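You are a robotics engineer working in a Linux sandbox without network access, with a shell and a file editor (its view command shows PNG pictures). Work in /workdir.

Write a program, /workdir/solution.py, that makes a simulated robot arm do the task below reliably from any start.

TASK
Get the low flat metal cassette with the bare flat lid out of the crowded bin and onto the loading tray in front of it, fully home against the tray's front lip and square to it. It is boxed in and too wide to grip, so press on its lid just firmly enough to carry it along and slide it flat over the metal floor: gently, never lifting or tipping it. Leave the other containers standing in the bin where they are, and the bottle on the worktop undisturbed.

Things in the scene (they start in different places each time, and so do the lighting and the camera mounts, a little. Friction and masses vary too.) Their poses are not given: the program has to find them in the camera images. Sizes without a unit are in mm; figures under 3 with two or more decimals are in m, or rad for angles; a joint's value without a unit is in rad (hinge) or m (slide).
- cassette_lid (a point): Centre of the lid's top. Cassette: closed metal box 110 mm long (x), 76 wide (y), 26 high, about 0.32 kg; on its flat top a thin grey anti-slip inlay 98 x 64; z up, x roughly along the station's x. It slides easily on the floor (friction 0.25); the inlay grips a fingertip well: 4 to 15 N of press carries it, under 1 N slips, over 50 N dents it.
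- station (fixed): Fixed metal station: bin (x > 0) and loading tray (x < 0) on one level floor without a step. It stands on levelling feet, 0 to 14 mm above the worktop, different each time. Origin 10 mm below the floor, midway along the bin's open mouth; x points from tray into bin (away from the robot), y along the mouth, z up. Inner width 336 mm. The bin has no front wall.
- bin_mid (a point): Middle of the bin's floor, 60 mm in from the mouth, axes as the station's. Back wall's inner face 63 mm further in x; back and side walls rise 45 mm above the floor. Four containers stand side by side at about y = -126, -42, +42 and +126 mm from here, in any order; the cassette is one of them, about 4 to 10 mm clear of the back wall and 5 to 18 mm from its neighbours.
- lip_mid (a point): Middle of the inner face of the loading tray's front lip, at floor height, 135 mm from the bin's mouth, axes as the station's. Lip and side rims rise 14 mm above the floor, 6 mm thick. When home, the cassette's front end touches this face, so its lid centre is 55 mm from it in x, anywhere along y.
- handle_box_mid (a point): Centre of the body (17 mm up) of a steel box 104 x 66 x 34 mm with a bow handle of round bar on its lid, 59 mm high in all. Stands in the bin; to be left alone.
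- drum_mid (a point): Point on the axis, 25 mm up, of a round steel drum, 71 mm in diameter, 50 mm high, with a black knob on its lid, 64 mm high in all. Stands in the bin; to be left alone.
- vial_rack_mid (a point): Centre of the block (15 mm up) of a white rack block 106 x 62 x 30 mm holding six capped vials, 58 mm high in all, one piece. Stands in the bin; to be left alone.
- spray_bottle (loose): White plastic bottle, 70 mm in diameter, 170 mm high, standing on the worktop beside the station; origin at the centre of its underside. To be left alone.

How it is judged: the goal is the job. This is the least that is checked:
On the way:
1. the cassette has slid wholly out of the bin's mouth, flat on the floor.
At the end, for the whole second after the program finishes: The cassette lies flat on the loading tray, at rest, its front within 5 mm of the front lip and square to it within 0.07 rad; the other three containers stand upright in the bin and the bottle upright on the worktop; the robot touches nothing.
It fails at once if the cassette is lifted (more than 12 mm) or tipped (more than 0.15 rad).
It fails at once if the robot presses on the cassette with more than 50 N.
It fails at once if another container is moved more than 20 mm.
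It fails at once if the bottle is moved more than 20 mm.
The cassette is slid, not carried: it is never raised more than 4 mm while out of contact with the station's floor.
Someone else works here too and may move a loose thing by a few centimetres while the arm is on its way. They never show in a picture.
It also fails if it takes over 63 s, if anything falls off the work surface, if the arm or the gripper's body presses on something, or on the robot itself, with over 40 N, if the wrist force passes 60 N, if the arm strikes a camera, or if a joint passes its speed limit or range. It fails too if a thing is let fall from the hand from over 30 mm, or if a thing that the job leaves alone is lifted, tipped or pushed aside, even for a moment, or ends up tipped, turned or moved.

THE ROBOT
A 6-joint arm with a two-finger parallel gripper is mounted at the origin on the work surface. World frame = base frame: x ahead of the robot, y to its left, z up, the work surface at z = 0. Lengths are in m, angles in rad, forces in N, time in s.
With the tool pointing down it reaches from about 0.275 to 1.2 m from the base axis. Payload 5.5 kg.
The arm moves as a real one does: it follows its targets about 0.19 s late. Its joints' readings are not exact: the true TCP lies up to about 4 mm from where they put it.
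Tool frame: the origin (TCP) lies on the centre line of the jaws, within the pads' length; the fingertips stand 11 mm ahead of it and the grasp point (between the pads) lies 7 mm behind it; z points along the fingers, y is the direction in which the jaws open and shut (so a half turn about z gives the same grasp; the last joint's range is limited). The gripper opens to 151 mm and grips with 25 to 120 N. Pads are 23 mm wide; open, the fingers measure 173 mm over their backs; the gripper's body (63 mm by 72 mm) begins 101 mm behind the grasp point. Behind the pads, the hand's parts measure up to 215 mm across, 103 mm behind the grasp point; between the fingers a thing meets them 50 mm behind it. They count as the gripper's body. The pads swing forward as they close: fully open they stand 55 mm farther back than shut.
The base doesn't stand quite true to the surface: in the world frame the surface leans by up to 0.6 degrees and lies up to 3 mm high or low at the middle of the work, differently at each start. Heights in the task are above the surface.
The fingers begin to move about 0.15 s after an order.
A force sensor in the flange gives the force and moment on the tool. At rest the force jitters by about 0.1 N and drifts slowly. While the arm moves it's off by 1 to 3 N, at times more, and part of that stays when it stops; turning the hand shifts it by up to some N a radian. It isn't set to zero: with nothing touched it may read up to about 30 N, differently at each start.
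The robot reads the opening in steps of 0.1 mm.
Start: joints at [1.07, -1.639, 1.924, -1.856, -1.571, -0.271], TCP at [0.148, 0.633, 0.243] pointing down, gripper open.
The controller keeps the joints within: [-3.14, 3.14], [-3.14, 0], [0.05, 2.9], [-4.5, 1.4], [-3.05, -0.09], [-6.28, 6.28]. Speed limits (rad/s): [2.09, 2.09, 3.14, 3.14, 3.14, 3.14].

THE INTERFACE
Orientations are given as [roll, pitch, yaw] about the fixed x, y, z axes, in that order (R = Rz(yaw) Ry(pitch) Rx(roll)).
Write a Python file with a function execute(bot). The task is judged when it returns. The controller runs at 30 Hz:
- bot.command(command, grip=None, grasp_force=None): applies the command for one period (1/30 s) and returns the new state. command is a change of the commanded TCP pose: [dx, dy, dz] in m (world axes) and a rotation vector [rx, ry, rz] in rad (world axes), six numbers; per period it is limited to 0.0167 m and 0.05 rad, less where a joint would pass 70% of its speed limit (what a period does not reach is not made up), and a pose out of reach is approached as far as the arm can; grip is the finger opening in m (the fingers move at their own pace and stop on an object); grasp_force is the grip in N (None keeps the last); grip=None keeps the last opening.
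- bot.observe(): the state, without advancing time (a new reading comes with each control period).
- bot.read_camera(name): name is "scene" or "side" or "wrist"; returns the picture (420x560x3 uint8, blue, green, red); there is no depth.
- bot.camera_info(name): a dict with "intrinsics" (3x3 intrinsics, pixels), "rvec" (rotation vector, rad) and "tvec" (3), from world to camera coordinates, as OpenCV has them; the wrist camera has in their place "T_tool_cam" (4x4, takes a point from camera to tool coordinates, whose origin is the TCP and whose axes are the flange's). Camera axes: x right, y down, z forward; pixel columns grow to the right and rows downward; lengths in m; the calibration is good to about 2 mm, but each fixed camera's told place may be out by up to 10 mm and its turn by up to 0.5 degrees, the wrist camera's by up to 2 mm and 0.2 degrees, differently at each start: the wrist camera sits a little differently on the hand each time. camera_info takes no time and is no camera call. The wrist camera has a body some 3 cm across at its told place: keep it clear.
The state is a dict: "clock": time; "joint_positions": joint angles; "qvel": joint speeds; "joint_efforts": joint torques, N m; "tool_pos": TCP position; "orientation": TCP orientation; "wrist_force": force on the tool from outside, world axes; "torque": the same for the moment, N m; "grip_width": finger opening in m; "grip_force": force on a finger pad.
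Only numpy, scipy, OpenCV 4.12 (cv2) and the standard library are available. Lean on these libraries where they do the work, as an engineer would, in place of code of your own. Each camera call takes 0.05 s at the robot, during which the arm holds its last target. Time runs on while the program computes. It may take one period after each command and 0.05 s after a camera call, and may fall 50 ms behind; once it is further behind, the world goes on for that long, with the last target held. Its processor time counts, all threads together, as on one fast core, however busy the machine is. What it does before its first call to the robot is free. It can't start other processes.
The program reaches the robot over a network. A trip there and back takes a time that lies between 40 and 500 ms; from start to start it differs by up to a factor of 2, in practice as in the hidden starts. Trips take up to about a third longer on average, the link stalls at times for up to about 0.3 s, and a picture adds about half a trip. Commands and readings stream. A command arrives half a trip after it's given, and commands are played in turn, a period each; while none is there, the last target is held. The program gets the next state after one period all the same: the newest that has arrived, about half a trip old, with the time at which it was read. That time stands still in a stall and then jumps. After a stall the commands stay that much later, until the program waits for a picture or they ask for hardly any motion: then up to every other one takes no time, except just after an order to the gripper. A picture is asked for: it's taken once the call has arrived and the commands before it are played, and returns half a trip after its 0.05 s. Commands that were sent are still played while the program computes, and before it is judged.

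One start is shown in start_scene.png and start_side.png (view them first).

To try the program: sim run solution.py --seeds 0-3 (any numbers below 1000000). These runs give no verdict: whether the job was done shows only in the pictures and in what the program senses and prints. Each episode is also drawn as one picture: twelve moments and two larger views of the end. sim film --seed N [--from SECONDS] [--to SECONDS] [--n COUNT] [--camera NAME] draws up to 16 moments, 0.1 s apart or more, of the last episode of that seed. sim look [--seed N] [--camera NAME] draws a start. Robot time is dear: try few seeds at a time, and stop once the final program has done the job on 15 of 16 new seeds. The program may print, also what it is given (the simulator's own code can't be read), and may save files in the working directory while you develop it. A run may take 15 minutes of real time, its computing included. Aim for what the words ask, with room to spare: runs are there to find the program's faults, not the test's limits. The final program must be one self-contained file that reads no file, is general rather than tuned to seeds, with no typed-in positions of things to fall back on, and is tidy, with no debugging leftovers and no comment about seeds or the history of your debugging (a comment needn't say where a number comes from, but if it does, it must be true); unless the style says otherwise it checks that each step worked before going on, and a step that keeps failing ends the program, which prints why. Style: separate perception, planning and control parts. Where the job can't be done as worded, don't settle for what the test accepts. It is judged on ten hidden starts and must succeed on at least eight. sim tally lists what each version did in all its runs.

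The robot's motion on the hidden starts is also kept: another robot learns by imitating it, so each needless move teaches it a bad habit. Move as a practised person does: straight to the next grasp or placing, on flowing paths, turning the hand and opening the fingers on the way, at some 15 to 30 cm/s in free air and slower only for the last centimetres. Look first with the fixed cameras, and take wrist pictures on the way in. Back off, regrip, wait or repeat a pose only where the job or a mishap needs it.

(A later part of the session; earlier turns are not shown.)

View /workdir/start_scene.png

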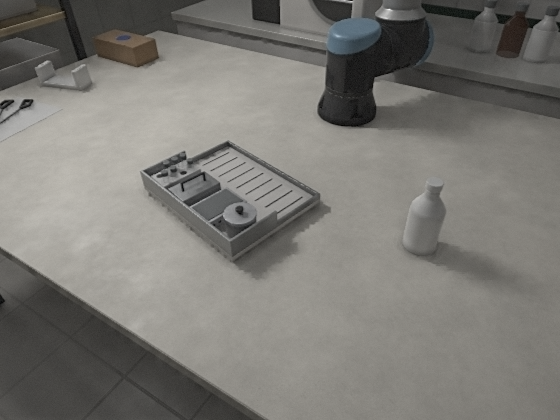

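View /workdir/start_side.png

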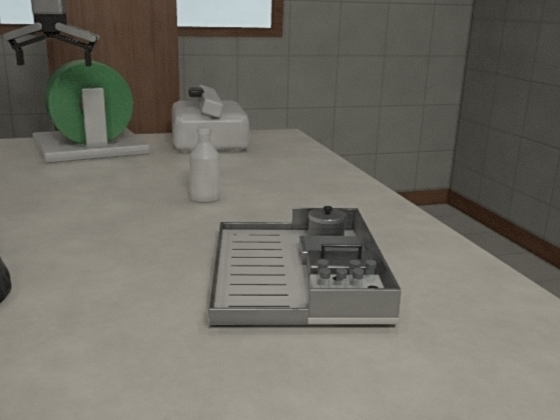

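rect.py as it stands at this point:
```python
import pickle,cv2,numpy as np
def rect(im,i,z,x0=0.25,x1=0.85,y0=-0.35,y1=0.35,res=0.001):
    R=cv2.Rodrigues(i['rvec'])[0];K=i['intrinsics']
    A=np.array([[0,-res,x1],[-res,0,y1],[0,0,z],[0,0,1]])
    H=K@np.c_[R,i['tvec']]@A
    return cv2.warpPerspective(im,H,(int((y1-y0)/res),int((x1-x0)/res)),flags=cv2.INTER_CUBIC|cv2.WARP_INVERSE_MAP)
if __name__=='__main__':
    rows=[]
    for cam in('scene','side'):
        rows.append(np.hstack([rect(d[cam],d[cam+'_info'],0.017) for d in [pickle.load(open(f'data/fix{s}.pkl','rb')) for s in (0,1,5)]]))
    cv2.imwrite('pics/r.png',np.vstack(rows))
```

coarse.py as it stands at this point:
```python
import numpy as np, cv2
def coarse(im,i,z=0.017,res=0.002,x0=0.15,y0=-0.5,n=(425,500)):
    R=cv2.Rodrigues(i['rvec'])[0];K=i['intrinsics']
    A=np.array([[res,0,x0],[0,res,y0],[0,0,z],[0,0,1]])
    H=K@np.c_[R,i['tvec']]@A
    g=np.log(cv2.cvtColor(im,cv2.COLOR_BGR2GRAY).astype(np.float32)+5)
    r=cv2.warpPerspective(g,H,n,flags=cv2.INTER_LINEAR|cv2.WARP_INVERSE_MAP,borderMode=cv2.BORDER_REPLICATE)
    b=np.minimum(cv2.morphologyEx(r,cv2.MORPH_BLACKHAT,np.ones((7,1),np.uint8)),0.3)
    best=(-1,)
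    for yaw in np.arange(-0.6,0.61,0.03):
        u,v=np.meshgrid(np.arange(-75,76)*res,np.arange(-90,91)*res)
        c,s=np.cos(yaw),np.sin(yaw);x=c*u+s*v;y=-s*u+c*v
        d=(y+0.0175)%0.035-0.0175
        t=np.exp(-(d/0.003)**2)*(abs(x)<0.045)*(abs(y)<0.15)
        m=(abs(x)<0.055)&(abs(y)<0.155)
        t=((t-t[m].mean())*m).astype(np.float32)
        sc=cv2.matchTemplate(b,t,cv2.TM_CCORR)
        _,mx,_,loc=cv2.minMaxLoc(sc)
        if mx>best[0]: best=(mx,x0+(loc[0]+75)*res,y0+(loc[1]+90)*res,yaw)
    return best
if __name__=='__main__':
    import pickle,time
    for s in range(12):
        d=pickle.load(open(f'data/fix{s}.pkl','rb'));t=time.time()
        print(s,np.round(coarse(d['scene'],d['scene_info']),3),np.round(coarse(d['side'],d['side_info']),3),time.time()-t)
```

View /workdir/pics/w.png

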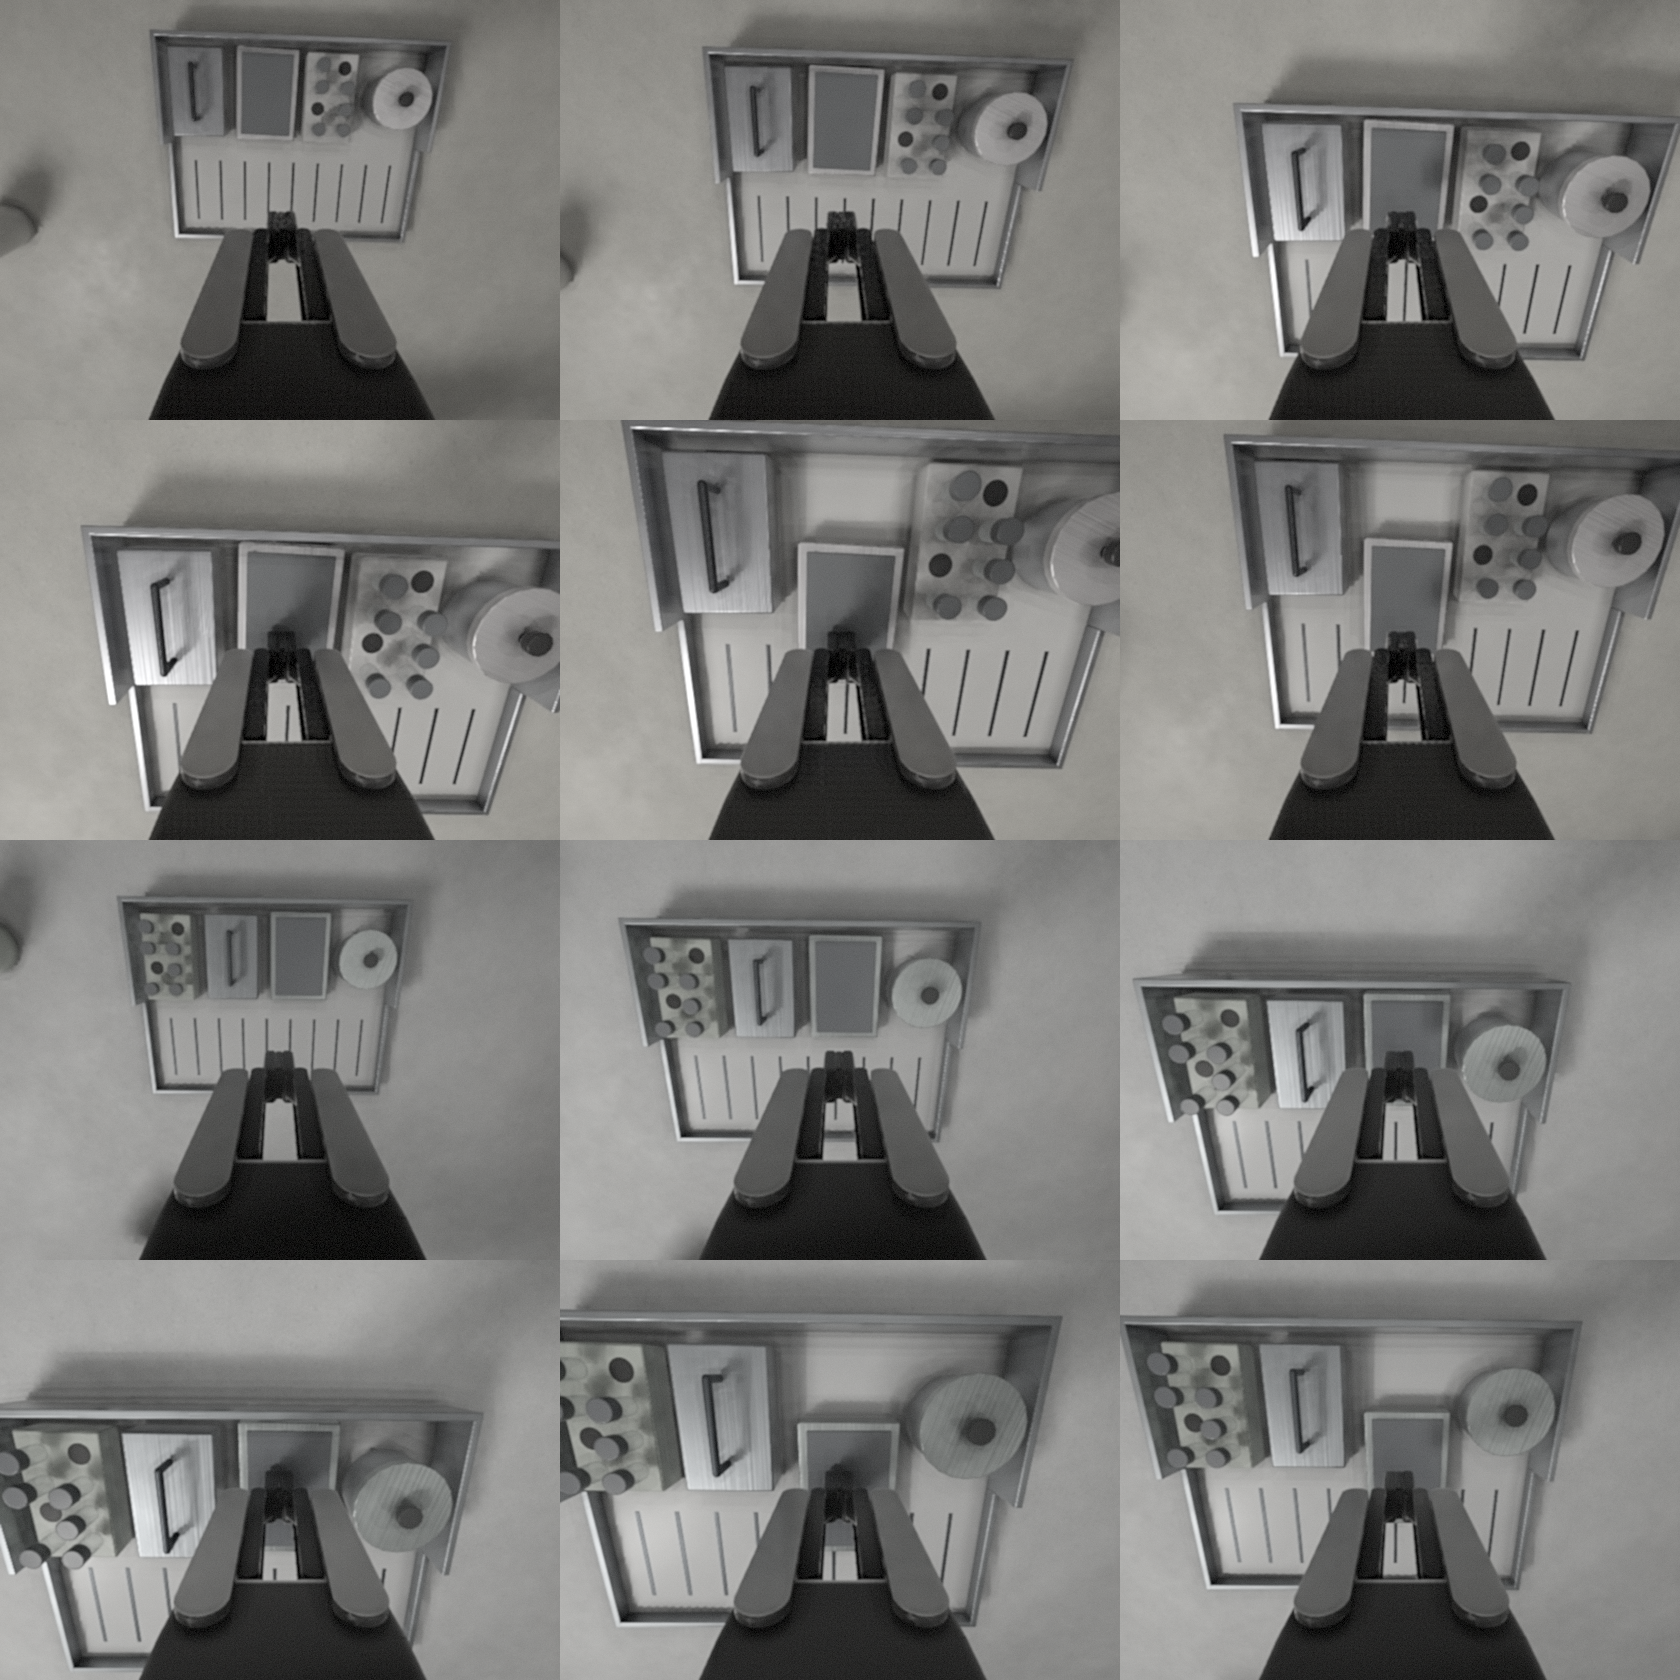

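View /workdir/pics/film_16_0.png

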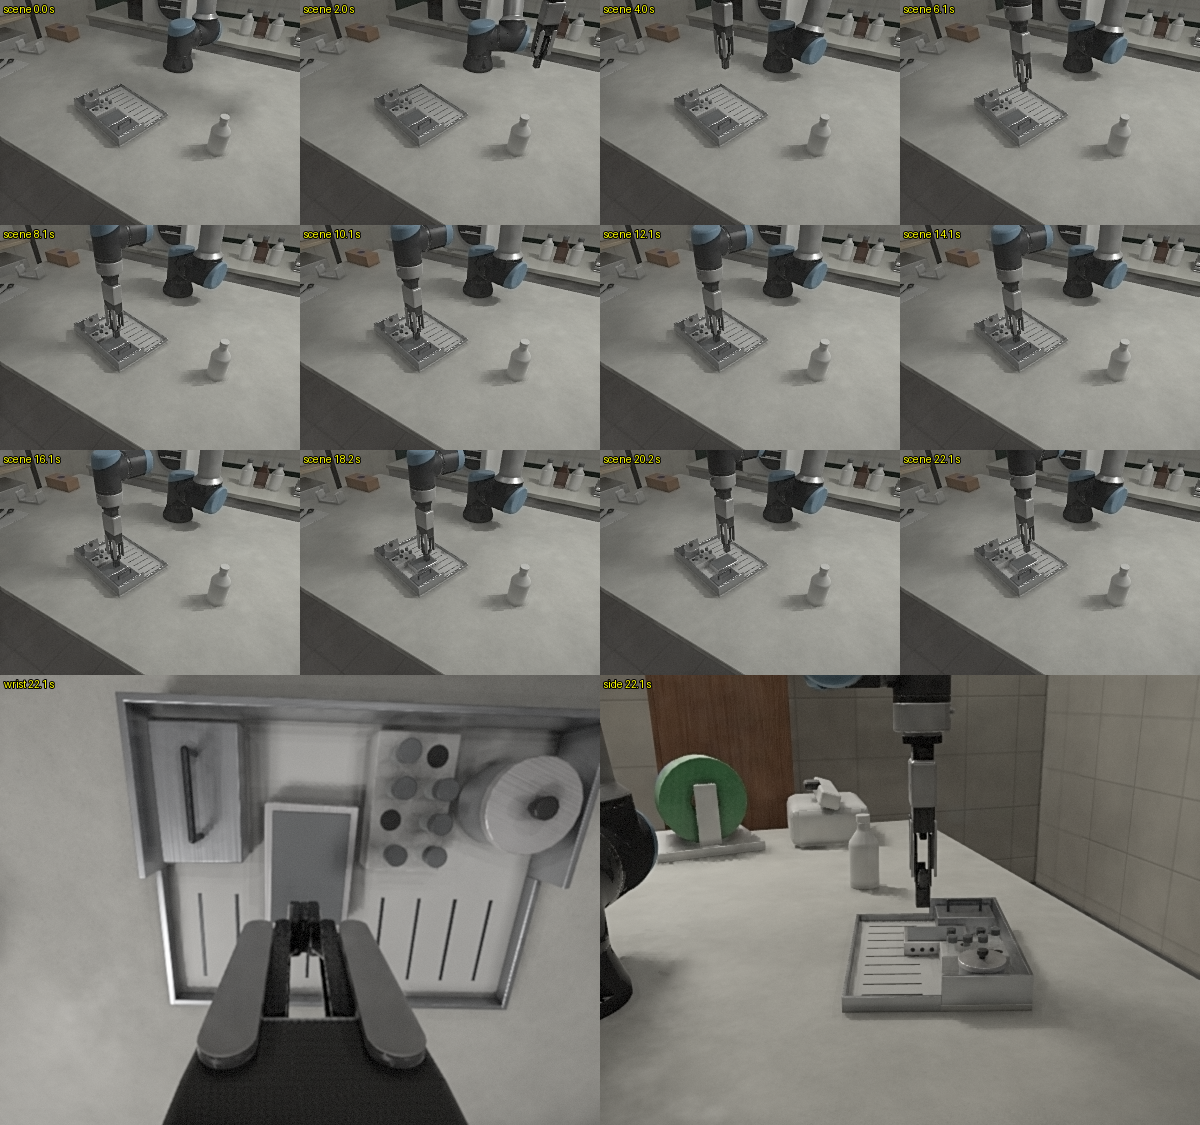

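```bash
cd /workdir; cat > calib.py <<'E'
import pickle,cv2,numpy as np
from scipy.spatial.transform import Rotation as Rot
from scipy.optimize import least_squares
from scipy.ndimage import map_coordinates
np.set_printoptions(precision=2,suppress=True,linewidth=200)
def T(p,r):
    M=np.eye(4);M[:3,:3]=r.as_matrix();M[:3,3]=p;return M
rows=[]
for n in (42,-42):
    d=pickle.load(open(f'data/p1_{n}.pkl','rb'));K=d['info']['intrinsics']
    L=d['log'];zc=[l[2]['tool_pos'][2] for l in L if l[2]['grip_force']>1][0];floor=zc-.011-.026
    print('floor',floor, 'pad/force',[(round(l[2]['grip_force'],1),round(l[2]['wrist_force'][2]-d['f0'][2],1),round(l[2]['wrist_force'][0]-d['f0'][0],1),round((l[2]['tool_pos'][2]-l[0][2])*1e3,2)) for l in L if l[2]['grip_force']>1][::12])
    row=[]
    for k in (0,1,5):
        im,s=d['pics'][k]
        C=np.linalg.inv(T(s['tool_pos'],Rot.from_euler('xyz',s['orientation']))@d['info']['T_tool_cam'])
        S=T(d['O']+[0,0,floor],Rot.from_euler('z',d['yaw']));res=0.0005
        A=np.array([[0,-res,0.15],[-res,0,0.2],[0,0,0],[0,0,1]])
        r=cv2.warpPerspective(im,K@(C@S)[:3]@A,(800,640),flags=cv2.INTER_CUBIC|cv2.WARP_INVERSE_MAP)
        row.append(r)
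        g=r[:,:,1].astype(float)
        from scipy.signal import find_peaks
        pr=-g[400:420].mean(0);pk,_=find_peaks(pr,prominence=15)
        print(k,np.diff(pk)*.5)
    rows.append(np.hstack(row))
cv2.imwrite('pics/r.png',np.vstack(rows))
E
python3 calib.py
```

View /workdir/pics/r.png

```text
floor 0.011733183416722689 pad/force [(4.3, np.float64(8.1), np.float64(-2.9), np.float64(2.33)), (18.0, np.float64(35.4), np.float64(-11.6), np.float64(2.04)), (18.9, np.float64(37.7), np.float64(-12.0), np.float64(2.04)), (13.2, np.float64(26.0), np.float64(-6.0), np.float64(1.6)), (12.2, np.float64(23.9), np.float64(-4.8), np.float64(1.11)), (6.1, np.float64(12.0), np.float64(2.1), np.float64(1.21)), (5.7, np.float64(11.0), np.float64(2.2), np.float64(1.73)), (12.0, np.float64(23.5), np.float64(-4.4), np.float64(1.61)), (15.3, np.float64(30.1), np.float64(-7.8), np.float64(2.07)), (18.9, np.float64(37.5), np.float64(-12.1), np.float64(2.03)), (15.5, np.float64(30.9), np.float64(-6.0), np.float64(2.04)), (8.6, np.float64(16.7), np.float64(6.7), np.float64(2.09)), (8.8, np.float64(17.6), np.float64(7.3), np.float64(2.13)), (9.0, np.float64(16.6), np.float64(6.9), np.float64(2.15)), (9.2, np.float64(17.2), np.float64(7.2), np.float64(2.15)), (9.3, np.float64(17.6), np.float64(7.0), np.float64(2.17)), (9.2, np.float64(17.6), np.float64(7.5), np.float64(0.77))]
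0 [11.  29.5 35.5 35.5 35.  35.  35.5 35.  35.  34.5 30.  11.5]
1 [11.  30.5 35.5 35.  44.  26.5 35.  35.  35.  34.5 30.  10.5]
5 [10.5 32.  35.5 16.  30.  15.  18.5 15.5  7.  39.  34.5 35.  35.  29.5 12.5]
floor 0.010470299165216867 pad/force [(3.7, np.float64(7.6), np.float64(-2.8), np.float64(2.27)), (14.8, np.float64(30.3), np.float64(-7.6), np.float64(1.96)), (15.5, np.float64(31.8), np.float64(-7.7), np.float64(1.93)), (11.1, np.float64(22.2), np.float64(-3.1), np.float64(1.52)), (9.4, np.float64(18.9), np.float64(-0.8), np.float64(1.05)), (5.1, np.float64(10.1), np.float64(2.8), np.float64(1.14)), (4.9, np.float64(10.0), np.float64(3.0), np.float64(1.64)), (10.6, np.float64(21.3), np.float64(-3.2), np.float64(1.54)), (11.4, np.float64(22.8), np.float64(-4.4), np.float64(2.03)), (15.4, np.float64(31.0), np.float64(-8.0), np.float64(1.92)), (13.3, np.float64(26.6), np.float64(-4.0), np.float64(1.95)), (9.3, np.float64(18.5), np.float64(5.0), np.float64(2.03)), (9.9, np.float64(20.3), np.float64(5.9), np.float64(2.11)), (10.6, np.float64(21.3), np.float64(6.1), np.float64(2.23)), (11.3, np.float64(22.9), np.float64(6.6), np.float64(2.34)), (11.6, np.float64(23.0), np.float64(6.4), np.float64(2.39)), (11.6, np.float64(22.8), np.float64(6.5), np.float64(0.97))]
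0 [11.5 30.5 35.5 35.5 35.  35.5 35.  35.  35.5 35.  29.5 10.5]
1 [33.5 35.5 35.5 35.  35.5 49.5 21.  35.  35.  30.  10.5]
5 [30.  35.5 35.5 35.5 30.  16.  17.  77.5 35.5 29.5 11.5]
```

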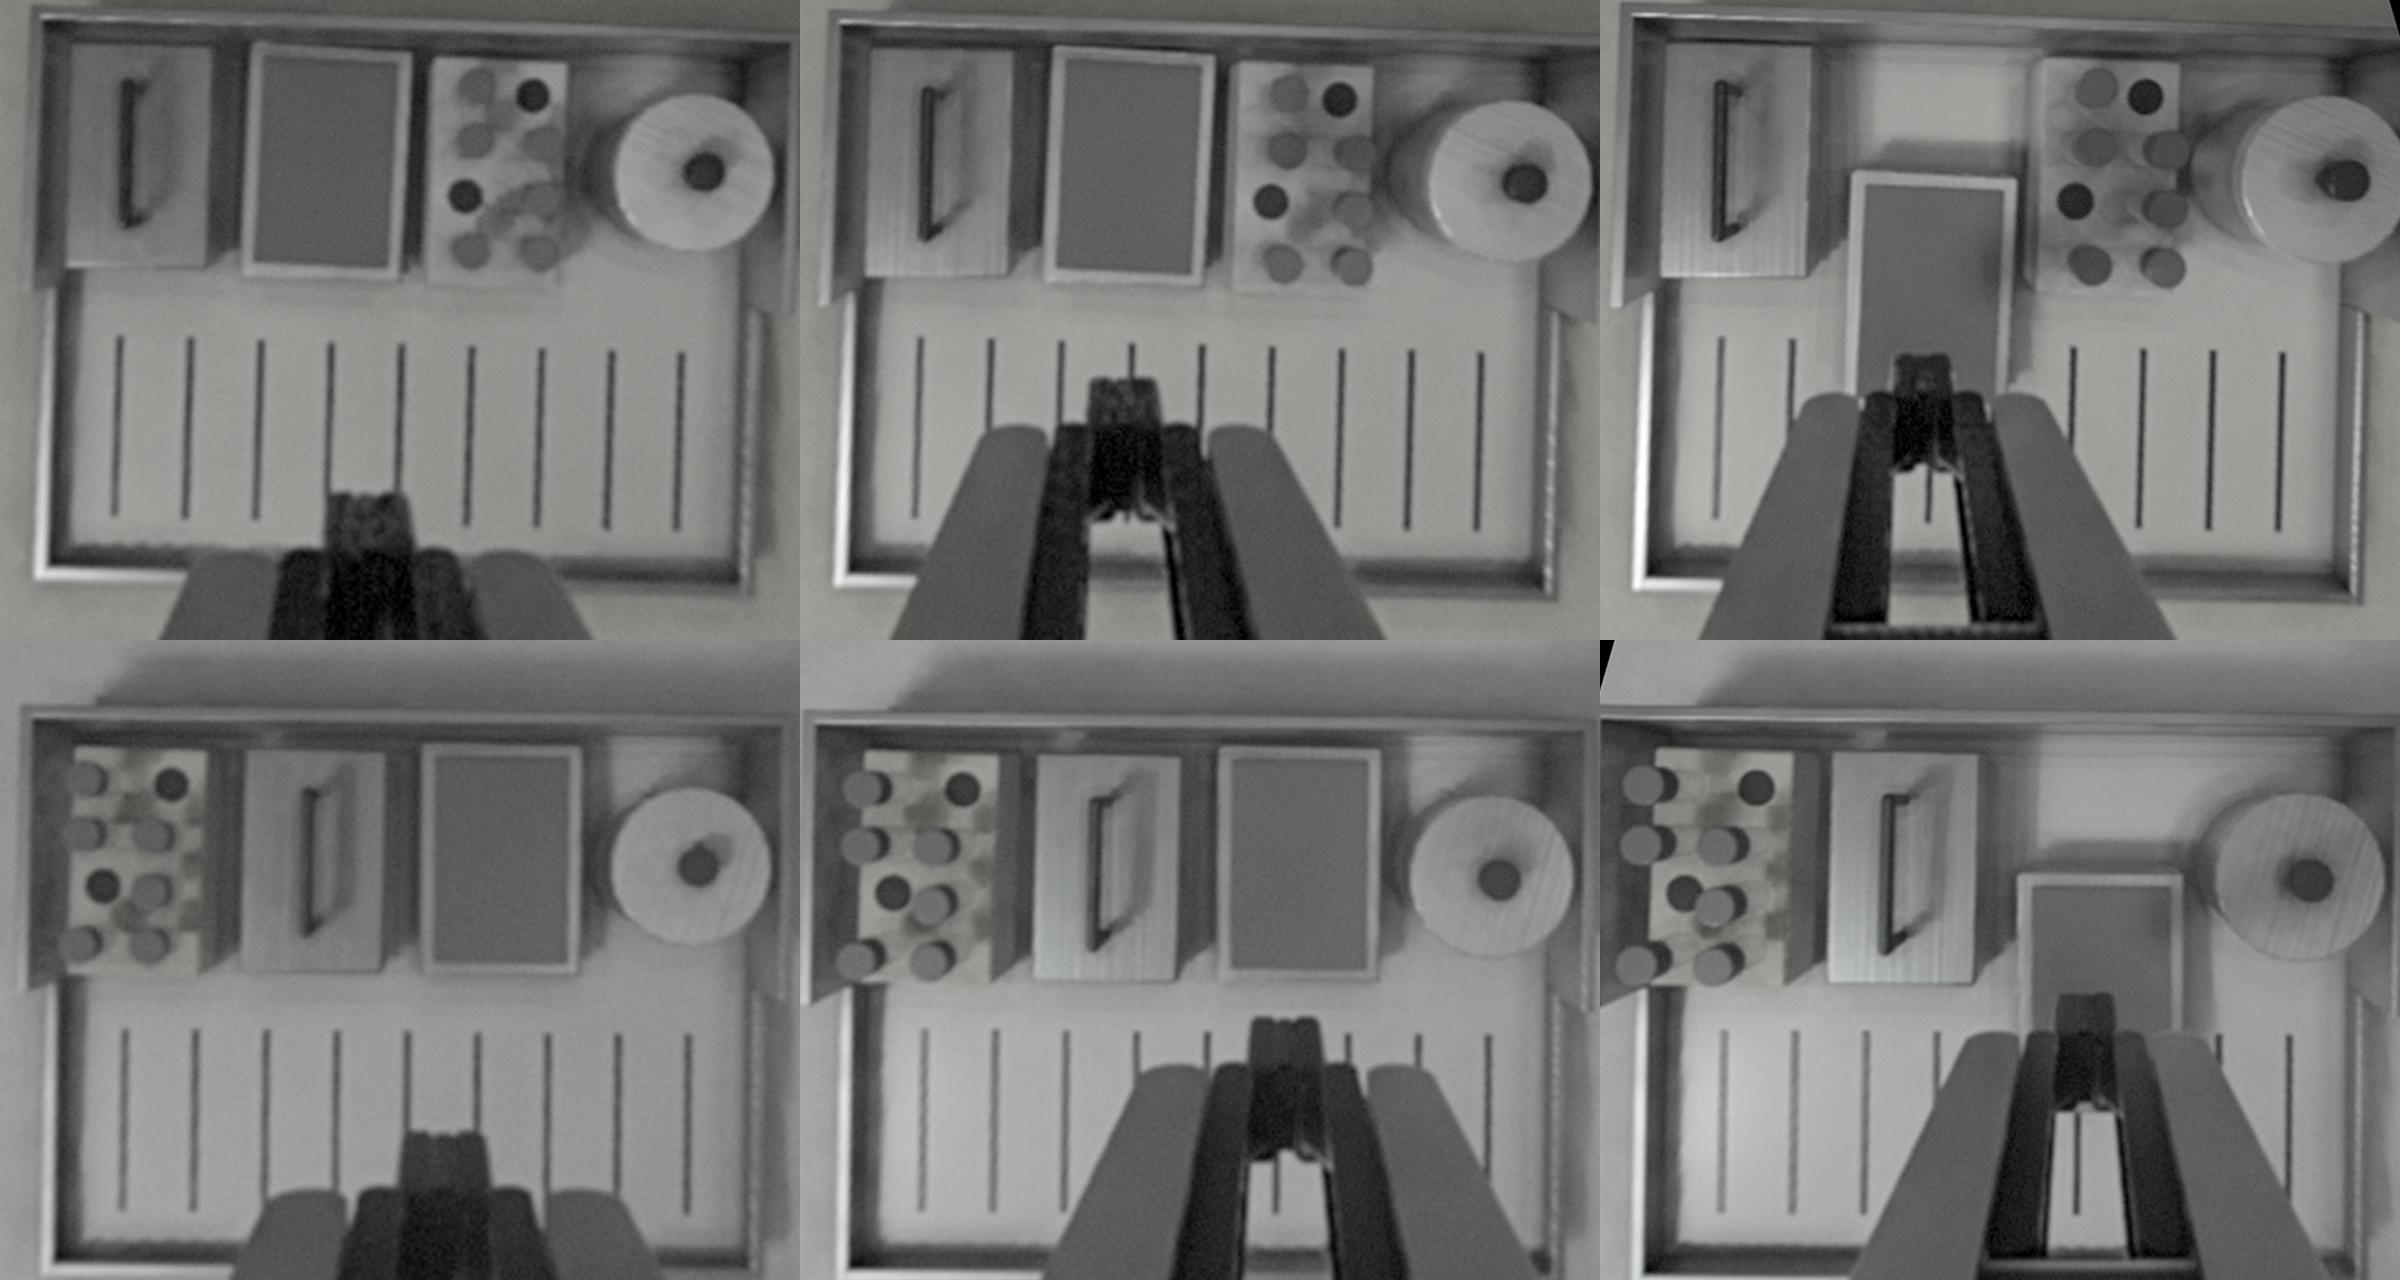

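```bash
cd /workdir; cat > solution.py <<'E'
"""Slide the flat cassette out of the bin and home against the tray's lip.

The scene camera finds the station by the grooves in its tray. A wrist picture on
the way in measures the station and the cassette's inlay. The shut fingertips press
lightly on the inlay and draw the cassette to the lip, and a wrist picture from above
checks that it is home.

Units are m, rad, N and s. The station frame used here has its origin on the floor,
midway along the bin's mouth, with x pointing into the bin and z up.
"""
from dataclasses import dataclass

import cv2
import numpy as np
from scipy.interpolate import BPoly
from scipy.ndimage import gaussian_filter1d, map_coordinates
from scipy.optimize import least_squares
from scipy.spatial.transform import Rotation

# Station and cassette
FLOOR_HEIGHT = 0.017                      # above the worktop, feet at mid travel
SLOTS_Y = (-0.126, -0.042, 0.042, 0.126)
INNER_HALF_WIDTH = 0.168
LIP_X = -0.135
GROOVE_PITCH = 0.035
GROOVES_Y = GROOVE_PITCH * np.arange(-4, 5)
GROOVE_MID_X = -0.070
GROOVE_HALF_LENGTH = 0.045
LID_HALF = np.array([0.055, 0.038])
INLAY_HALF = np.array([0.049, 0.032])
LID_HEIGHT = 0.026
HOME_X = LIP_X + LID_HALF[0]

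# Robot
PERIOD = 1 / 30
TIP_AHEAD = 0.011                         # shut fingertips ahead of the TCP
HAND_OUTLINE = np.array([(258, 202), (304, 202), (304, 220), (344, 220), (408, 345), (448, 420),
                         (112, 420), (152, 345), (216, 220), (258, 220)])  # shut, in wrist pixels


class StepFailed(Exception):
    """A step did not work; the message says why."""


def pose(position, yaw=0.0):
    """4x4 pose at a position, turned about z."""
    matrix = np.eye(4)
    matrix[:3, :3] = Rotation.from_euler("z", yaw).as_matrix()
    matrix[:3, 3] = position
    return matrix


def yaw_of(matrix):
    return np.arctan2(matrix[1, 0], matrix[0, 0])


def transform(matrix, points):
    return np.asarray(points) @ matrix[:3, :3].T + matrix[:3, 3]


# ---------------------------------------------------------------- perception

class View:
    """A picture, as log brightness, with its camera's calibration and pose."""

    def __init__(self, picture, intrinsics, cam_from_world, hidden=None):
        self.shade = np.log(cv2.cvtColor(picture, cv2.COLOR_BGR2GRAY).astype(np.float32) + 5)
        self.projection = np.asarray(intrinsics) @ cam_from_world[:3]
        self.clear = np.ones_like(self.shade)
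        if hidden is not None:
            cv2.fillPoly(self.clear, [hidden], 0)

    @classmethod
    def from_fixed(cls, picture, info):
        cam_from_world = pose(np.ravel(info["tvec"]))
        cam_from_world[:3, :3] = Rotation.from_rotvec(np.ravel(info["rvec"])).as_matrix()
        return cls(picture, info["intrinsics"], cam_from_world)

    @classmethod
    def from_wrist(cls, picture, info, state):
        tool = pose(state["tool_pos"])
        tool[:3, :3] = Rotation.from_euler("xyz", state["orientation"]).as_matrix()
        return cls(picture, info["intrinsics"], np.linalg.inv(tool @ info["T_tool_cam"]), HAND_OUTLINE)

    def homography(self, plane):
        """Maps (x, y) on a pose's z = 0 plane to pixels."""
        return (self.projection @ plane)[:, [0, 1, 3]]

    def plan_view(self, plane, half_size, step):
        """Shade and visibility on a plane, on a grid about its origin (columns x, rows y)."""
        half = np.round(np.asarray(half_size) / step).astype(int)
        grid = np.array([[step, 0, -half[0] * step], [0, step, -half[1] * step], [0, 0, 1]])
        args = self.homography(plane) @ grid, tuple(2 * half + 1)
        flags = cv2.INTER_LINEAR | cv2.WARP_INVERSE_MAP
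        return (cv2.warpPerspective(self.shade, *args, flags=flags, borderMode=cv2.BORDER_REPLICATE),
                cv2.warpPerspective(self.clear, *args, flags=flags))

    def trace(self, plane, points, normals, reach, response):
        """Search along each normal for the peak of a response to the shade.

        Returns the peaks' pixels and which of them are distinct and unobstructed.
        """
        step = 0.0002
        offsets = np.arange(-reach - 0.002, reach + 0.002, step)
        lines = points[:, None] + offsets[:, None] * normals[:, None]
        pixels = cv2.perspectiveTransform(lines, self.homography(plane))
        rows_columns = pixels[..., 1], pixels[..., 0]
        profiles = map_coordinates(self.shade, rows_columns, order=1, mode="nearest")
        clear = map_coordinates(self.clear, rows_columns, order=0).all(axis=1)
        strength = response(profiles, 0.001 / step) * (np.abs(offsets) <= reach)
        found = pixels[np.arange(len(points)), strength.argmax(axis=1)]
        return found, clear & (strength.max(axis=1) > 0.01)

    def misfit(self, plane, pixels, points, normals):
        """How far traced pixels lie from their model points on a plane, along the normals."""
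        seen = cv2.perspectiveTransform(pixels[None], np.linalg.inv(self.homography(plane)))[0]
        return ((seen - points) * normals).sum(axis=1)


def dark_line(profiles, sigma):
    return gaussian_filter1d(profiles, sigma, order=2) * sigma ** 2


def edge(profiles, sigma):
    return np.abs(gaussian_filter1d(profiles, sigma, order=1)) * sigma


def peak(score, step):
    """Value and (x, y) offset from the middle of the highest cell of a plan view."""
    _, value, _, cell = cv2.minMaxLoc(score)
    return value, (np.array(cell) - (np.array(score.shape[::-1]) - 1) / 2) * step


def search_station(view, centre, half_size, yaws):
    """Rough station pose: match the pattern of grooves over an area about a point."""
    step = 0.002
    shade, clear = view.plan_view(pose(centre), half_size, step)
    lines = np.minimum(cv2.morphologyEx(shade, cv2.MORPH_BLACKHAT, np.ones((5, 1))), 0.2) * clear
    u, v = np.meshgrid(np.arange(-75, 76) * step, np.arange(-90, 91) * step)
    matches = []
    for yaw in yaws:
        x, y = np.cos(yaw) * u + np.sin(yaw) * v, np.cos(yaw) * v - np.sin(yaw) * u
        off_line = (y + GROOVE_PITCH / 2) % GROOVE_PITCH - GROOVE_PITCH / 2
        area = (np.abs(x) < GROOVE_HALF_LENGTH + 0.012) & (np.abs(y) < GROOVES_Y[-1] + 0.012)
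        grooves = np.exp(-(off_line / 0.003) ** 2) * (np.abs(x) < GROOVE_HALF_LENGTH) * area
        template = (grooves - grooves[area].mean()) * area / grooves.sum()
        matches.append((*peak(cv2.matchTemplate(lines, template.astype(np.float32), cv2.TM_CCORR), step), yaw))
    score, offset, yaw = max(matches, key=lambda match: match[0])
    if score < 0.02:
        raise StepFailed("the tray's grooves are not to be seen")
    return pose(centre + np.append(offset, 0), yaw) @ pose([-GROOVE_MID_X, 0, 0])


def fit_station(view, rough):
    """Full station pose from the grooves' centre lines and ends in a wrist view."""
    along = GROOVE_MID_X + np.linspace(-0.036, 0.036, 10)
    line_points = np.array([(x, y) for y in GROOVES_Y for x in along])
    end_points = np.array([(GROOVE_MID_X + side * GROOVE_HALF_LENGTH, y) for y in GROOVES_Y for side in (-1, 1)])
    features = [(line_points, np.tile([0.0, 1.0], (len(line_points), 1)), dark_line),
                (end_points, np.tile([1.0, 0.0], (len(end_points), 1)), edge)]
    points, normals = (np.vstack([feature[i] for feature in features]) for i in (0, 1))

    def moved(change):
        shift = pose(change[:3])
        shift[:3, :3] = Rotation.from_rotvec(change[3:]).as_matrix()
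        return rough @ shift

    def residuals(change, pixels, used):
        near_level = change[3:5] * 0.05
        near_rough = change[:3] * 0.002
        return np.r_[view.misfit(moved(change), pixels, points, normals)[used], near_level, near_rough] * 1e3

    change = np.zeros(6)
    for reach, use_ends in ((0.008, False), (0.007, True), (0.002, True)):
        traces = [view.trace(moved(change), p, n, reach, response) for p, n, response in features]
        pixels, used = (np.concatenate(part) for part in zip(*traces))
        used[len(line_points):] &= use_ends
        change = least_squares(residuals, change, args=(pixels, used), loss="soft_l1", f_scale=0.3,
                               x_scale=0.01, ftol=1e-3).x
    agree = used & (np.abs(view.misfit(moved(change), pixels, points, normals)) < 0.0008)
    if agree[:len(line_points)].sum() < 30 or agree[len(line_points):].sum() < 6:
        raise StepFailed("the tray's grooves do not fit the wrist picture")
    return moved(change)


def plainest_slot(view, station):
    """y of the slot with the least detail at lid height, which marks the bare lid."""
    def detail(y):
        shade, _ = view.plan_view(station @ pose([0.045, y, LID_HEIGHT]), (0.030, 0.020), 0.002)
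        return np.mean(np.hypot(*np.gradient(shade)))
    return min(SLOTS_Y, key=detail)


def search_cassette(view, station):
    """Rough lid pose in the station frame: a plain patch with the inlay's four edges."""
    step = 0.002
    long, wide = np.round(INLAY_HALF / step).astype(int)
    matches = []
    for yaw in np.linspace(-0.18, 0.18, 7):
        plane = pose([0, 0, LID_HEIGHT], yaw)
        shade, clear = view.plan_view(station @ plane, (0.15, 0.19), step)
        slope_y, slope_x = (np.minimum(np.abs(slope), 0.1) * clear for slope in np.gradient(shade))
        ends = np.sqrt(np.abs(cv2.blur(slope_x, (1, 2 * wide - 3))))
        sides = np.sqrt(np.abs(cv2.blur(slope_y, (2 * long - 3, 1))))
        inside = np.sqrt(np.abs(cv2.blur(slope_x + slope_y, (2 * long - 5, 2 * wide - 5))))
        outline = np.roll(ends, long, 1) + np.roll(ends, -long, 1) + np.roll(sides, wide, 0) + np.roll(sides, -wide, 0)
        score = (outline / 4 - inside)[wide:-wide, long:-long]
        value, offset = peak(score, step)
        matches.append((value, plane @ pose(np.append(offset, 0))))
    score, lid = max(matches, key=lambda match: match[0])
    if score < 0.04:
        raise StepFailed("the cassette's inlay is not to be seen")
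    return lid


def fit_cassette(view, station, rough):
    """Lid pose in the station frame from the inlay's edges."""
    normals = np.repeat([(1.0, 0.0), (-1.0, 0.0), (0.0, 1.0), (0.0, -1.0)], 16, axis=0)
    along = np.tile(np.linspace(-0.85, 0.85, 16), 4)[:, None] * normals[:, ::-1]
    points = (normals + along) * INLAY_HALF

    def moved(change):
        return rough @ pose([change[0], change[1], 0], change[2])

    def residuals(change, pixels, used):
        return view.misfit(station @ moved(change), pixels, points, normals)[used] * 1e3

    change = np.zeros(3)
    for reach in (0.003, 0.002):
        pixels, used = view.trace(station @ moved(change), points, normals, reach, edge)
        if used.sum() < 24:
            raise StepFailed("too little of the inlay's edge is to be seen")
        change = least_squares(residuals, change, args=(pixels, used), loss="soft_l1", f_scale=0.3,
                               x_scale=0.01, ftol=1e-3).x
    if np.median(np.abs(residuals(change, pixels, used))) > 0.7:
        raise StepFailed("the inlay's outline does not fit the wrist picture")
    return moved(change)


@dataclass
class Layout:
    station: np.ndarray   # pose in the world
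    lid: np.ndarray       # pose in the station frame

    @property
    def skew(self):
        return yaw_of(self.lid)

    @property
    def gap(self):
        """From the middle of the cassette's front to the lip."""
        return transform(self.lid, [-LID_HALF[0], 0, 0])[0] - LIP_X


def survey(view):
    """Rough station pose and the cassette's likely slot from a fixed camera."""
    ahead_of_robot = np.array([0.6, 0.0, FLOOR_HEIGHT])
    station = search_station(view, ahead_of_robot, (0.42, 0.5), np.linspace(-0.6, 0.6, 41))
    return station, plainest_slot(view, station)


def measure(view, expected):
    """Station and cassette from a wrist view, given about where the station stands."""
    tray = transform(expected, [GROOVE_MID_X, 0, 0])
    yaws = yaw_of(expected) + np.linspace(-0.06, 0.06, 7)
    station = fit_station(view, search_station(view, tray, (0.20, 0.24), yaws))
    return Layout(station, fit_cassette(view, station, search_cassette(view, station)))


# ------------------------------------------------------------------ planning

TRAVEL_HEIGHT = 0.21      # TCP height at which the fingertips pass over the bottle
LOOK_X = -0.035           # TCP x in the station from which bin and grooves show past the hand
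CHECK_RISE = 0.10         # lift from which the lid shows past the hand
PRESS_X = -0.012          # where on the lid to press: a little ahead of its middle
TOUCH_MARGIN = 0.003      # the feel for the lid starts this far above it
OVERTRAVEL = 0.004        # past home, for the arm's give and the fingertips' creep
RIM_CLEARANCE = 0.005
SLIDE_SPEED = 0.06
DOCK_SPEED = 0.012
GAP_TOLERANCE = 0.0025
SKEW_TOLERANCE = 0.035


def smoothstep(u):
    u = np.clip(u, 0, 1)
    return u * u * (3 - 2 * u)


def ease(length, speed, ramp):
    """Share of a path covered at each period, cruising between smooth ramps."""
    duration = max(length / speed + ramp, 2 * ramp)
    t = np.linspace(0, duration, int(np.ceil(duration / PERIOD)) + 1)[1:]
    covered = np.cumsum(smoothstep(t / ramp) * smoothstep((duration - t) / ramp))
    return covered / covered[-1]


def plan_move(control_points, yaw_from, yaw_to, speed, ramp):
    """(position, yaw) at each period along a Bezier curve; the turn ends before the travel."""
    curve = BPoly(np.array(control_points)[:, None], [0, 1])
    u = np.linspace(0, 1, 200)
    arc = np.r_[0, np.cumsum(np.linalg.norm(np.diff(curve(u), axis=0), axis=1))]
    share = ease(arc[-1], speed, ramp)
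    turn = smoothstep(np.linspace(0, 1.15, len(share)))
    return list(zip(curve(np.interp(share * arc[-1], arc, u)), yaw_from + (yaw_to - yaw_from) * turn))


def plan_to_lookout(position, yaw, station, slot_y):
    goal = transform(station, [LOOK_X, slot_y, 0])
    goal[2] = TRAVEL_HEIGHT
    return plan_move([position, goal], yaw, yaw_of(station), 0.29, 0.6)


def plan_to_lid(position, yaw, layout):
    """Curve down to just above the pressing point, arriving from straight above."""
    lid = layout.station @ layout.lid
    goal = transform(lid, [PRESS_X, 0, TIP_AHEAD + TOUCH_MARGIN])
    above = goal + [0, 0, 0.7 * (position[2] - goal[2])]
    return plan_move([position, above, above, goal], yaw, yaw_of(lid), 0.19, 0.55)


def plan_slide(layout):
    """(position, yaw) of the fingertips at each period of the slide.

    The cassette is squared as it starts to move, runs straight out between its
    neighbours and slows for the last millimetres before the lip.
    """
    x, y = layout.lid[:2, 3]
    length = max(x - HOME_X, 0) + OVERTRAVEL
    travelled = [0.0]
    while travelled[-1] < length:
        left = length - travelled[-1]
        cruise = DOCK_SPEED + (SLIDE_SPEED - DOCK_SPEED) * smoothstep((left - OVERTRAVEL) / 0.025)
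        speed = cruise * smoothstep(len(travelled) * PERIOD / 0.5)
        travelled.append(min(travelled[-1] + speed * PERIOD, length))
    lane = INNER_HALF_WIDTH - LID_HALF[1] - RIM_CLEARANCE
    path = []
    for distance in travelled[1:]:
        out_of_bin = smoothstep((-LID_HALF[0] + 0.03 - (x - distance)) / 0.04) * (x > 0)
        lid = layout.station @ pose([x - distance, y + (np.clip(y, -lane, lane) - y) * out_of_bin, LID_HEIGHT],
                                    layout.skew * (1 - smoothstep(distance / min(length, 0.05))))
        path.append((transform(lid, [PRESS_X, 0, TIP_AHEAD]), yaw_of(lid)))
    return path


def plan_lift(position, yaw):
    return plan_move([position, position + [0, 0, CHECK_RISE]], yaw, yaw, 0.2, 0.45)


def is_home(layout):
    return abs(layout.gap) < GAP_TOLERANCE and abs(layout.skew) < SKEW_TOLERANCE


# ------------------------------------------------------------------- control

PRESS = 8.0               # wanted force on the lid
PRESS_MIN = 3.0
FORCE_LIMIT = 30.0
TOUCH_LEAD = 0.0006       # how far the target may lie below the TCP while feeling for the lid
SLIDE_LEAD = 0.0009       # the same at the start of the slide
LEAD_RANGE = (0.0003, 0.0018)
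LEAD_GAIN = 0.00012       # m/s per N of press error


class Arm:
    """Streams targets to the robot, with the hand shut and pointing down.

    The arm gives like a spring, so the press is set by how far the target lies below
    the measured TCP. Bounding that lead bounds the force whatever the link's delay.
    """

    def __init__(self, bot):
        self.bot = bot
        self.state = bot.observe()
        self.position = np.array(self.state["tool_pos"])
        self.yaw = self.state["orientation"][2]
        self.force_zero = np.array(self.state["wrist_force"])

    @property
    def press(self):
        """Force of the fingertips on the lid, shared by the two pads."""
        return 2 * self.state["grip_force"]

    @property
    def force(self):
        return self.state["wrist_force"] - self.force_zero

    def step(self, position, yaw):
        self.state = self.bot.command([*(position - self.position), 0, 0, yaw - self.yaw], grip=0.0)
        self.position, self.yaw = np.array(position), yaw

    def follow(self, path):
        for position, yaw in path:
            self.step(position, yaw)

    def settle(self, tolerance):
        for _ in range(60):
            if np.linalg.norm(self.state["tool_pos"] - self.position) < tolerance:
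                return
            self.step(self.position, self.yaw)
        raise StepFailed("the arm does not reach its target")

    def fixed_view(self, name):
        return View.from_fixed(self.bot.read_camera(name), self.bot.camera_info(name))

    def wrist_view(self):
        self.settle(0.005)
        picture = self.bot.read_camera("wrist")
        self.state = self.bot.observe()
        self.force_zero = np.array(self.state["wrist_force"])
        return View.from_wrist(picture, self.bot.camera_info("wrist"), self.state)

    def check_force(self):
        if max(self.press, np.linalg.norm(self.force)) > FORCE_LIMIT:
            raise StepFailed("the force on the hand is too high")

    def touch(self):
        """Sink until the fingertips bear on the lid."""
        lowest = self.position[2] - TOUCH_MARGIN - 0.008
        deadline = self.state["clock"] + 10
        while self.press < PRESS_MIN:
            self.check_force()
            if self.position[2] < lowest or self.state["clock"] > deadline:
                raise StepFailed("no lid was felt where it was seen")
            height = min(self.position[2], self.state["tool_pos"][2] - TOUCH_LEAD)
            self.step([*self.position[:2], height] + np.zeros(3), self.yaw)

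    def slide(self, path):
        """Follow a path across the floor while holding the press."""
        lead, slack = SLIDE_LEAD, 0
        for index, (position, yaw) in enumerate(path):
            self.check_force()
            slack = slack + 1 if self.press < 1.0 else 0
            if slack * PERIOD > 0.7:
                raise StepFailed("the fingertips lost the lid")
            if index * PERIOD > 0.6:
                lead = np.clip(lead + LEAD_GAIN * (PRESS - self.press) * PERIOD, *LEAD_RANGE)
            eased = TOUCH_LEAD + (lead - TOUCH_LEAD) * smoothstep(index * PERIOD / 0.4)
            self.step(np.append(position[:2], self.state["tool_pos"][2] - eased), yaw)


# ---------------------------------------------------------------------- task

ATTEMPTS = 3


def retry(step, choices):
    """Result of a step with the first of the choices that works."""
    for choice in choices:
        try:
            return step(choice)
        except StepFailed as failure:
            reason = failure
    raise reason


def bring_home(arm):
    station, slot_y = retry(lambda name: survey(arm.fixed_view(name)), ("scene", "side", "scene"))
    arm.follow(plan_to_lookout(arm.position, arm.yaw, station, slot_y))

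    def look():
        return retry(lambda _: measure(arm.wrist_view(), station), range(ATTEMPTS))

    layout = look()
    for _ in range(ATTEMPTS):
        arm.follow(plan_to_lid(arm.position, arm.yaw, layout))
        try:
            arm.touch()
            arm.slide(plan_slide(layout))
        except StepFailed as failure:
            print(f"Slide broken off: {failure}.")
        arm.follow(plan_lift(arm.position, arm.yaw))
        station = layout.station
        layout = look()
        print(f"The cassette is {layout.gap * 1e3:.1f} mm from the lip and {layout.skew:.3f} rad off square.")
        if is_home(layout):
            return
    raise StepFailed(f"the cassette is not home after {ATTEMPTS} slides")


def execute(bot):
    try:
        bring_home(Arm(bot))
        print("Done.")
    except StepFailed as failure:
        print(f"Stopped: {failure}.")
E
cat > off1.py <<'E'
import pickle,time,numpy as np,solution as S
np.set_printoptions(precision=2,suppress=True,linewidth=200)
pk=S.peak;vals=[]
def peak(s,st):
    r=pk(s,st);vals.append(r[0]);return r
S.peak=peak
gt=[2,1,0,2,0,3,0,1,2,3,2,2]
for s in range(12):
    d=pickle.load(open(f'data/fix{s}.pkl','rb'));t=time.time();vals.clear()
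    v=S.View.from_fixed(d['scene'],d['scene_info']);st,y=S.survey(v);t=time.time()-t
    det=[np.mean(np.hypot(*np.gradient(v.plan_view(st@S.pose([0.045,y,.026]),(.03,.02),.002)[0]))) for y in S.SLOTS_Y]
    print(s,st[:3,3]*1e3,round(S.yaw_of(st),2),S.SLOTS_Y.index(y)==gt[s],np.array(det)*100,round(max(vals),3),round(t,3))
for n in (42,-42):
    d=pickle.load(open(f'data/p1_{n}.pkl','rb'))
    for k in (0,1,2,5):
        im,s=d['pics'][k];v=S.View.from_wrist(im,d['info'],s);t=time.time();vals.clear()
        try:
            L=S.measure(v,S.pose(d['O']+[0,0,.017],d['yaw']))
            print(n,k,L.station[:3,3]*1e3,S.Rotation.from_matrix(L.station[:3,:3]).as_euler('xyz')*1e3,L.lid[:3,3]*1e3,round(L.skew,3),(L.station@L.lid)[2,3]*1e3+11,max(vals[:7]),max(vals[7:]),time.time()-t)
        except S.StepFailed as e: print(n,k,e)
E
python3 off1.py
```

```text
0 [567.46 -32.67  17.  ] -0.27 True [4.22 9.08 1.65 4.23] 0.126 0.069
1 [583.46  70.67  17.  ] 0.27 True [ 6.11  1.41  7.   10.91] 0.105 0.063
2 [547.99 -20.64  17.  ] -0.24 True [ 1.52 10.81  5.31  7.58] 0.12 0.064
3 [547.87 -33.8   17.  ] 0.06 True [9.95 4.6  1.   7.54] 0.133 0.064
4 [569.99  21.36  17.  ] -0.24 False [8.13 6.72 8.38 6.16] 0.076 0.063
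5 [579.5   35.62  17.  ] -0.12 True [ 5.72  6.3  11.8   1.22] 0.138 0.062
6 [569.87 -26.2   17.  ] -0.06 True [2.02 9.25 4.7  5.13] 0.131 0.061
7 [557.21  57.54  17.  ] -0.15 True [9.87 1.45 3.54 5.28] 0.138 0.061
8 [568.87  68.53  17.  ] 0.18 True [ 8.16 13.85  1.65 12.12] 0.121 0.064
9 [576.87 -25.47  17.  ] 0.18 True [ 6.1  10.84  6.61  1.25] 0.13 0.062
10 [582.46 -36.59  17.  ] -0.21 True [7.23 3.19 1.39 5.21] 0.125 0.062
11 [543.46  -6.67  17.  ] -0.27 True [ 6.04  6.71  4.24 11.36] 0.126 0.063
42 0 [568.19 -34.38  13.5 ] [  12.03   -1.7  -300.92] [63.96 39.96 26.  ] -0.019 51.08954874445474 0.11468391120433807 0.18628732860088348 0.03708505630493164
42 1 [567.98 -34.39  13.13] [  10.98   -2.67 -298.91] [64.3  39.98 26.  ] -0.022 50.736499649908524 0.0652591735124588 0.18984755873680115 0.03829026222229004
42 2 the tray's grooves do not fit the wrist picture
42 5 [567.94 -35.    13.26] [   9.98   -1.97 -299.11] [ 5.42 38.3  26.  ] -0.012 50.65222844330235 0.05187210813164711 0.1074013039469719 0.03667259216308594
-42 0 [563.25  60.94  13.31] [  7.9   -0.31 257.15] [ 61.84 -43.52  26.  ] 0.004 49.982568260027634 0.09067820012569427 0.18909873068332672 0.032723188400268555
-42 1 the tray's grooves do not fit the wrist picture
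-42 2 the tray's grooves do not fit the wrist picture
-42 5 [563.39  60.03  12.96] [ 11.96   1.88 254.66] [  3.83 -44.35  26.  ] 0.011 49.42182100366095 0.042303550988435745 0.1115826740860939 0.03677058219909668
```

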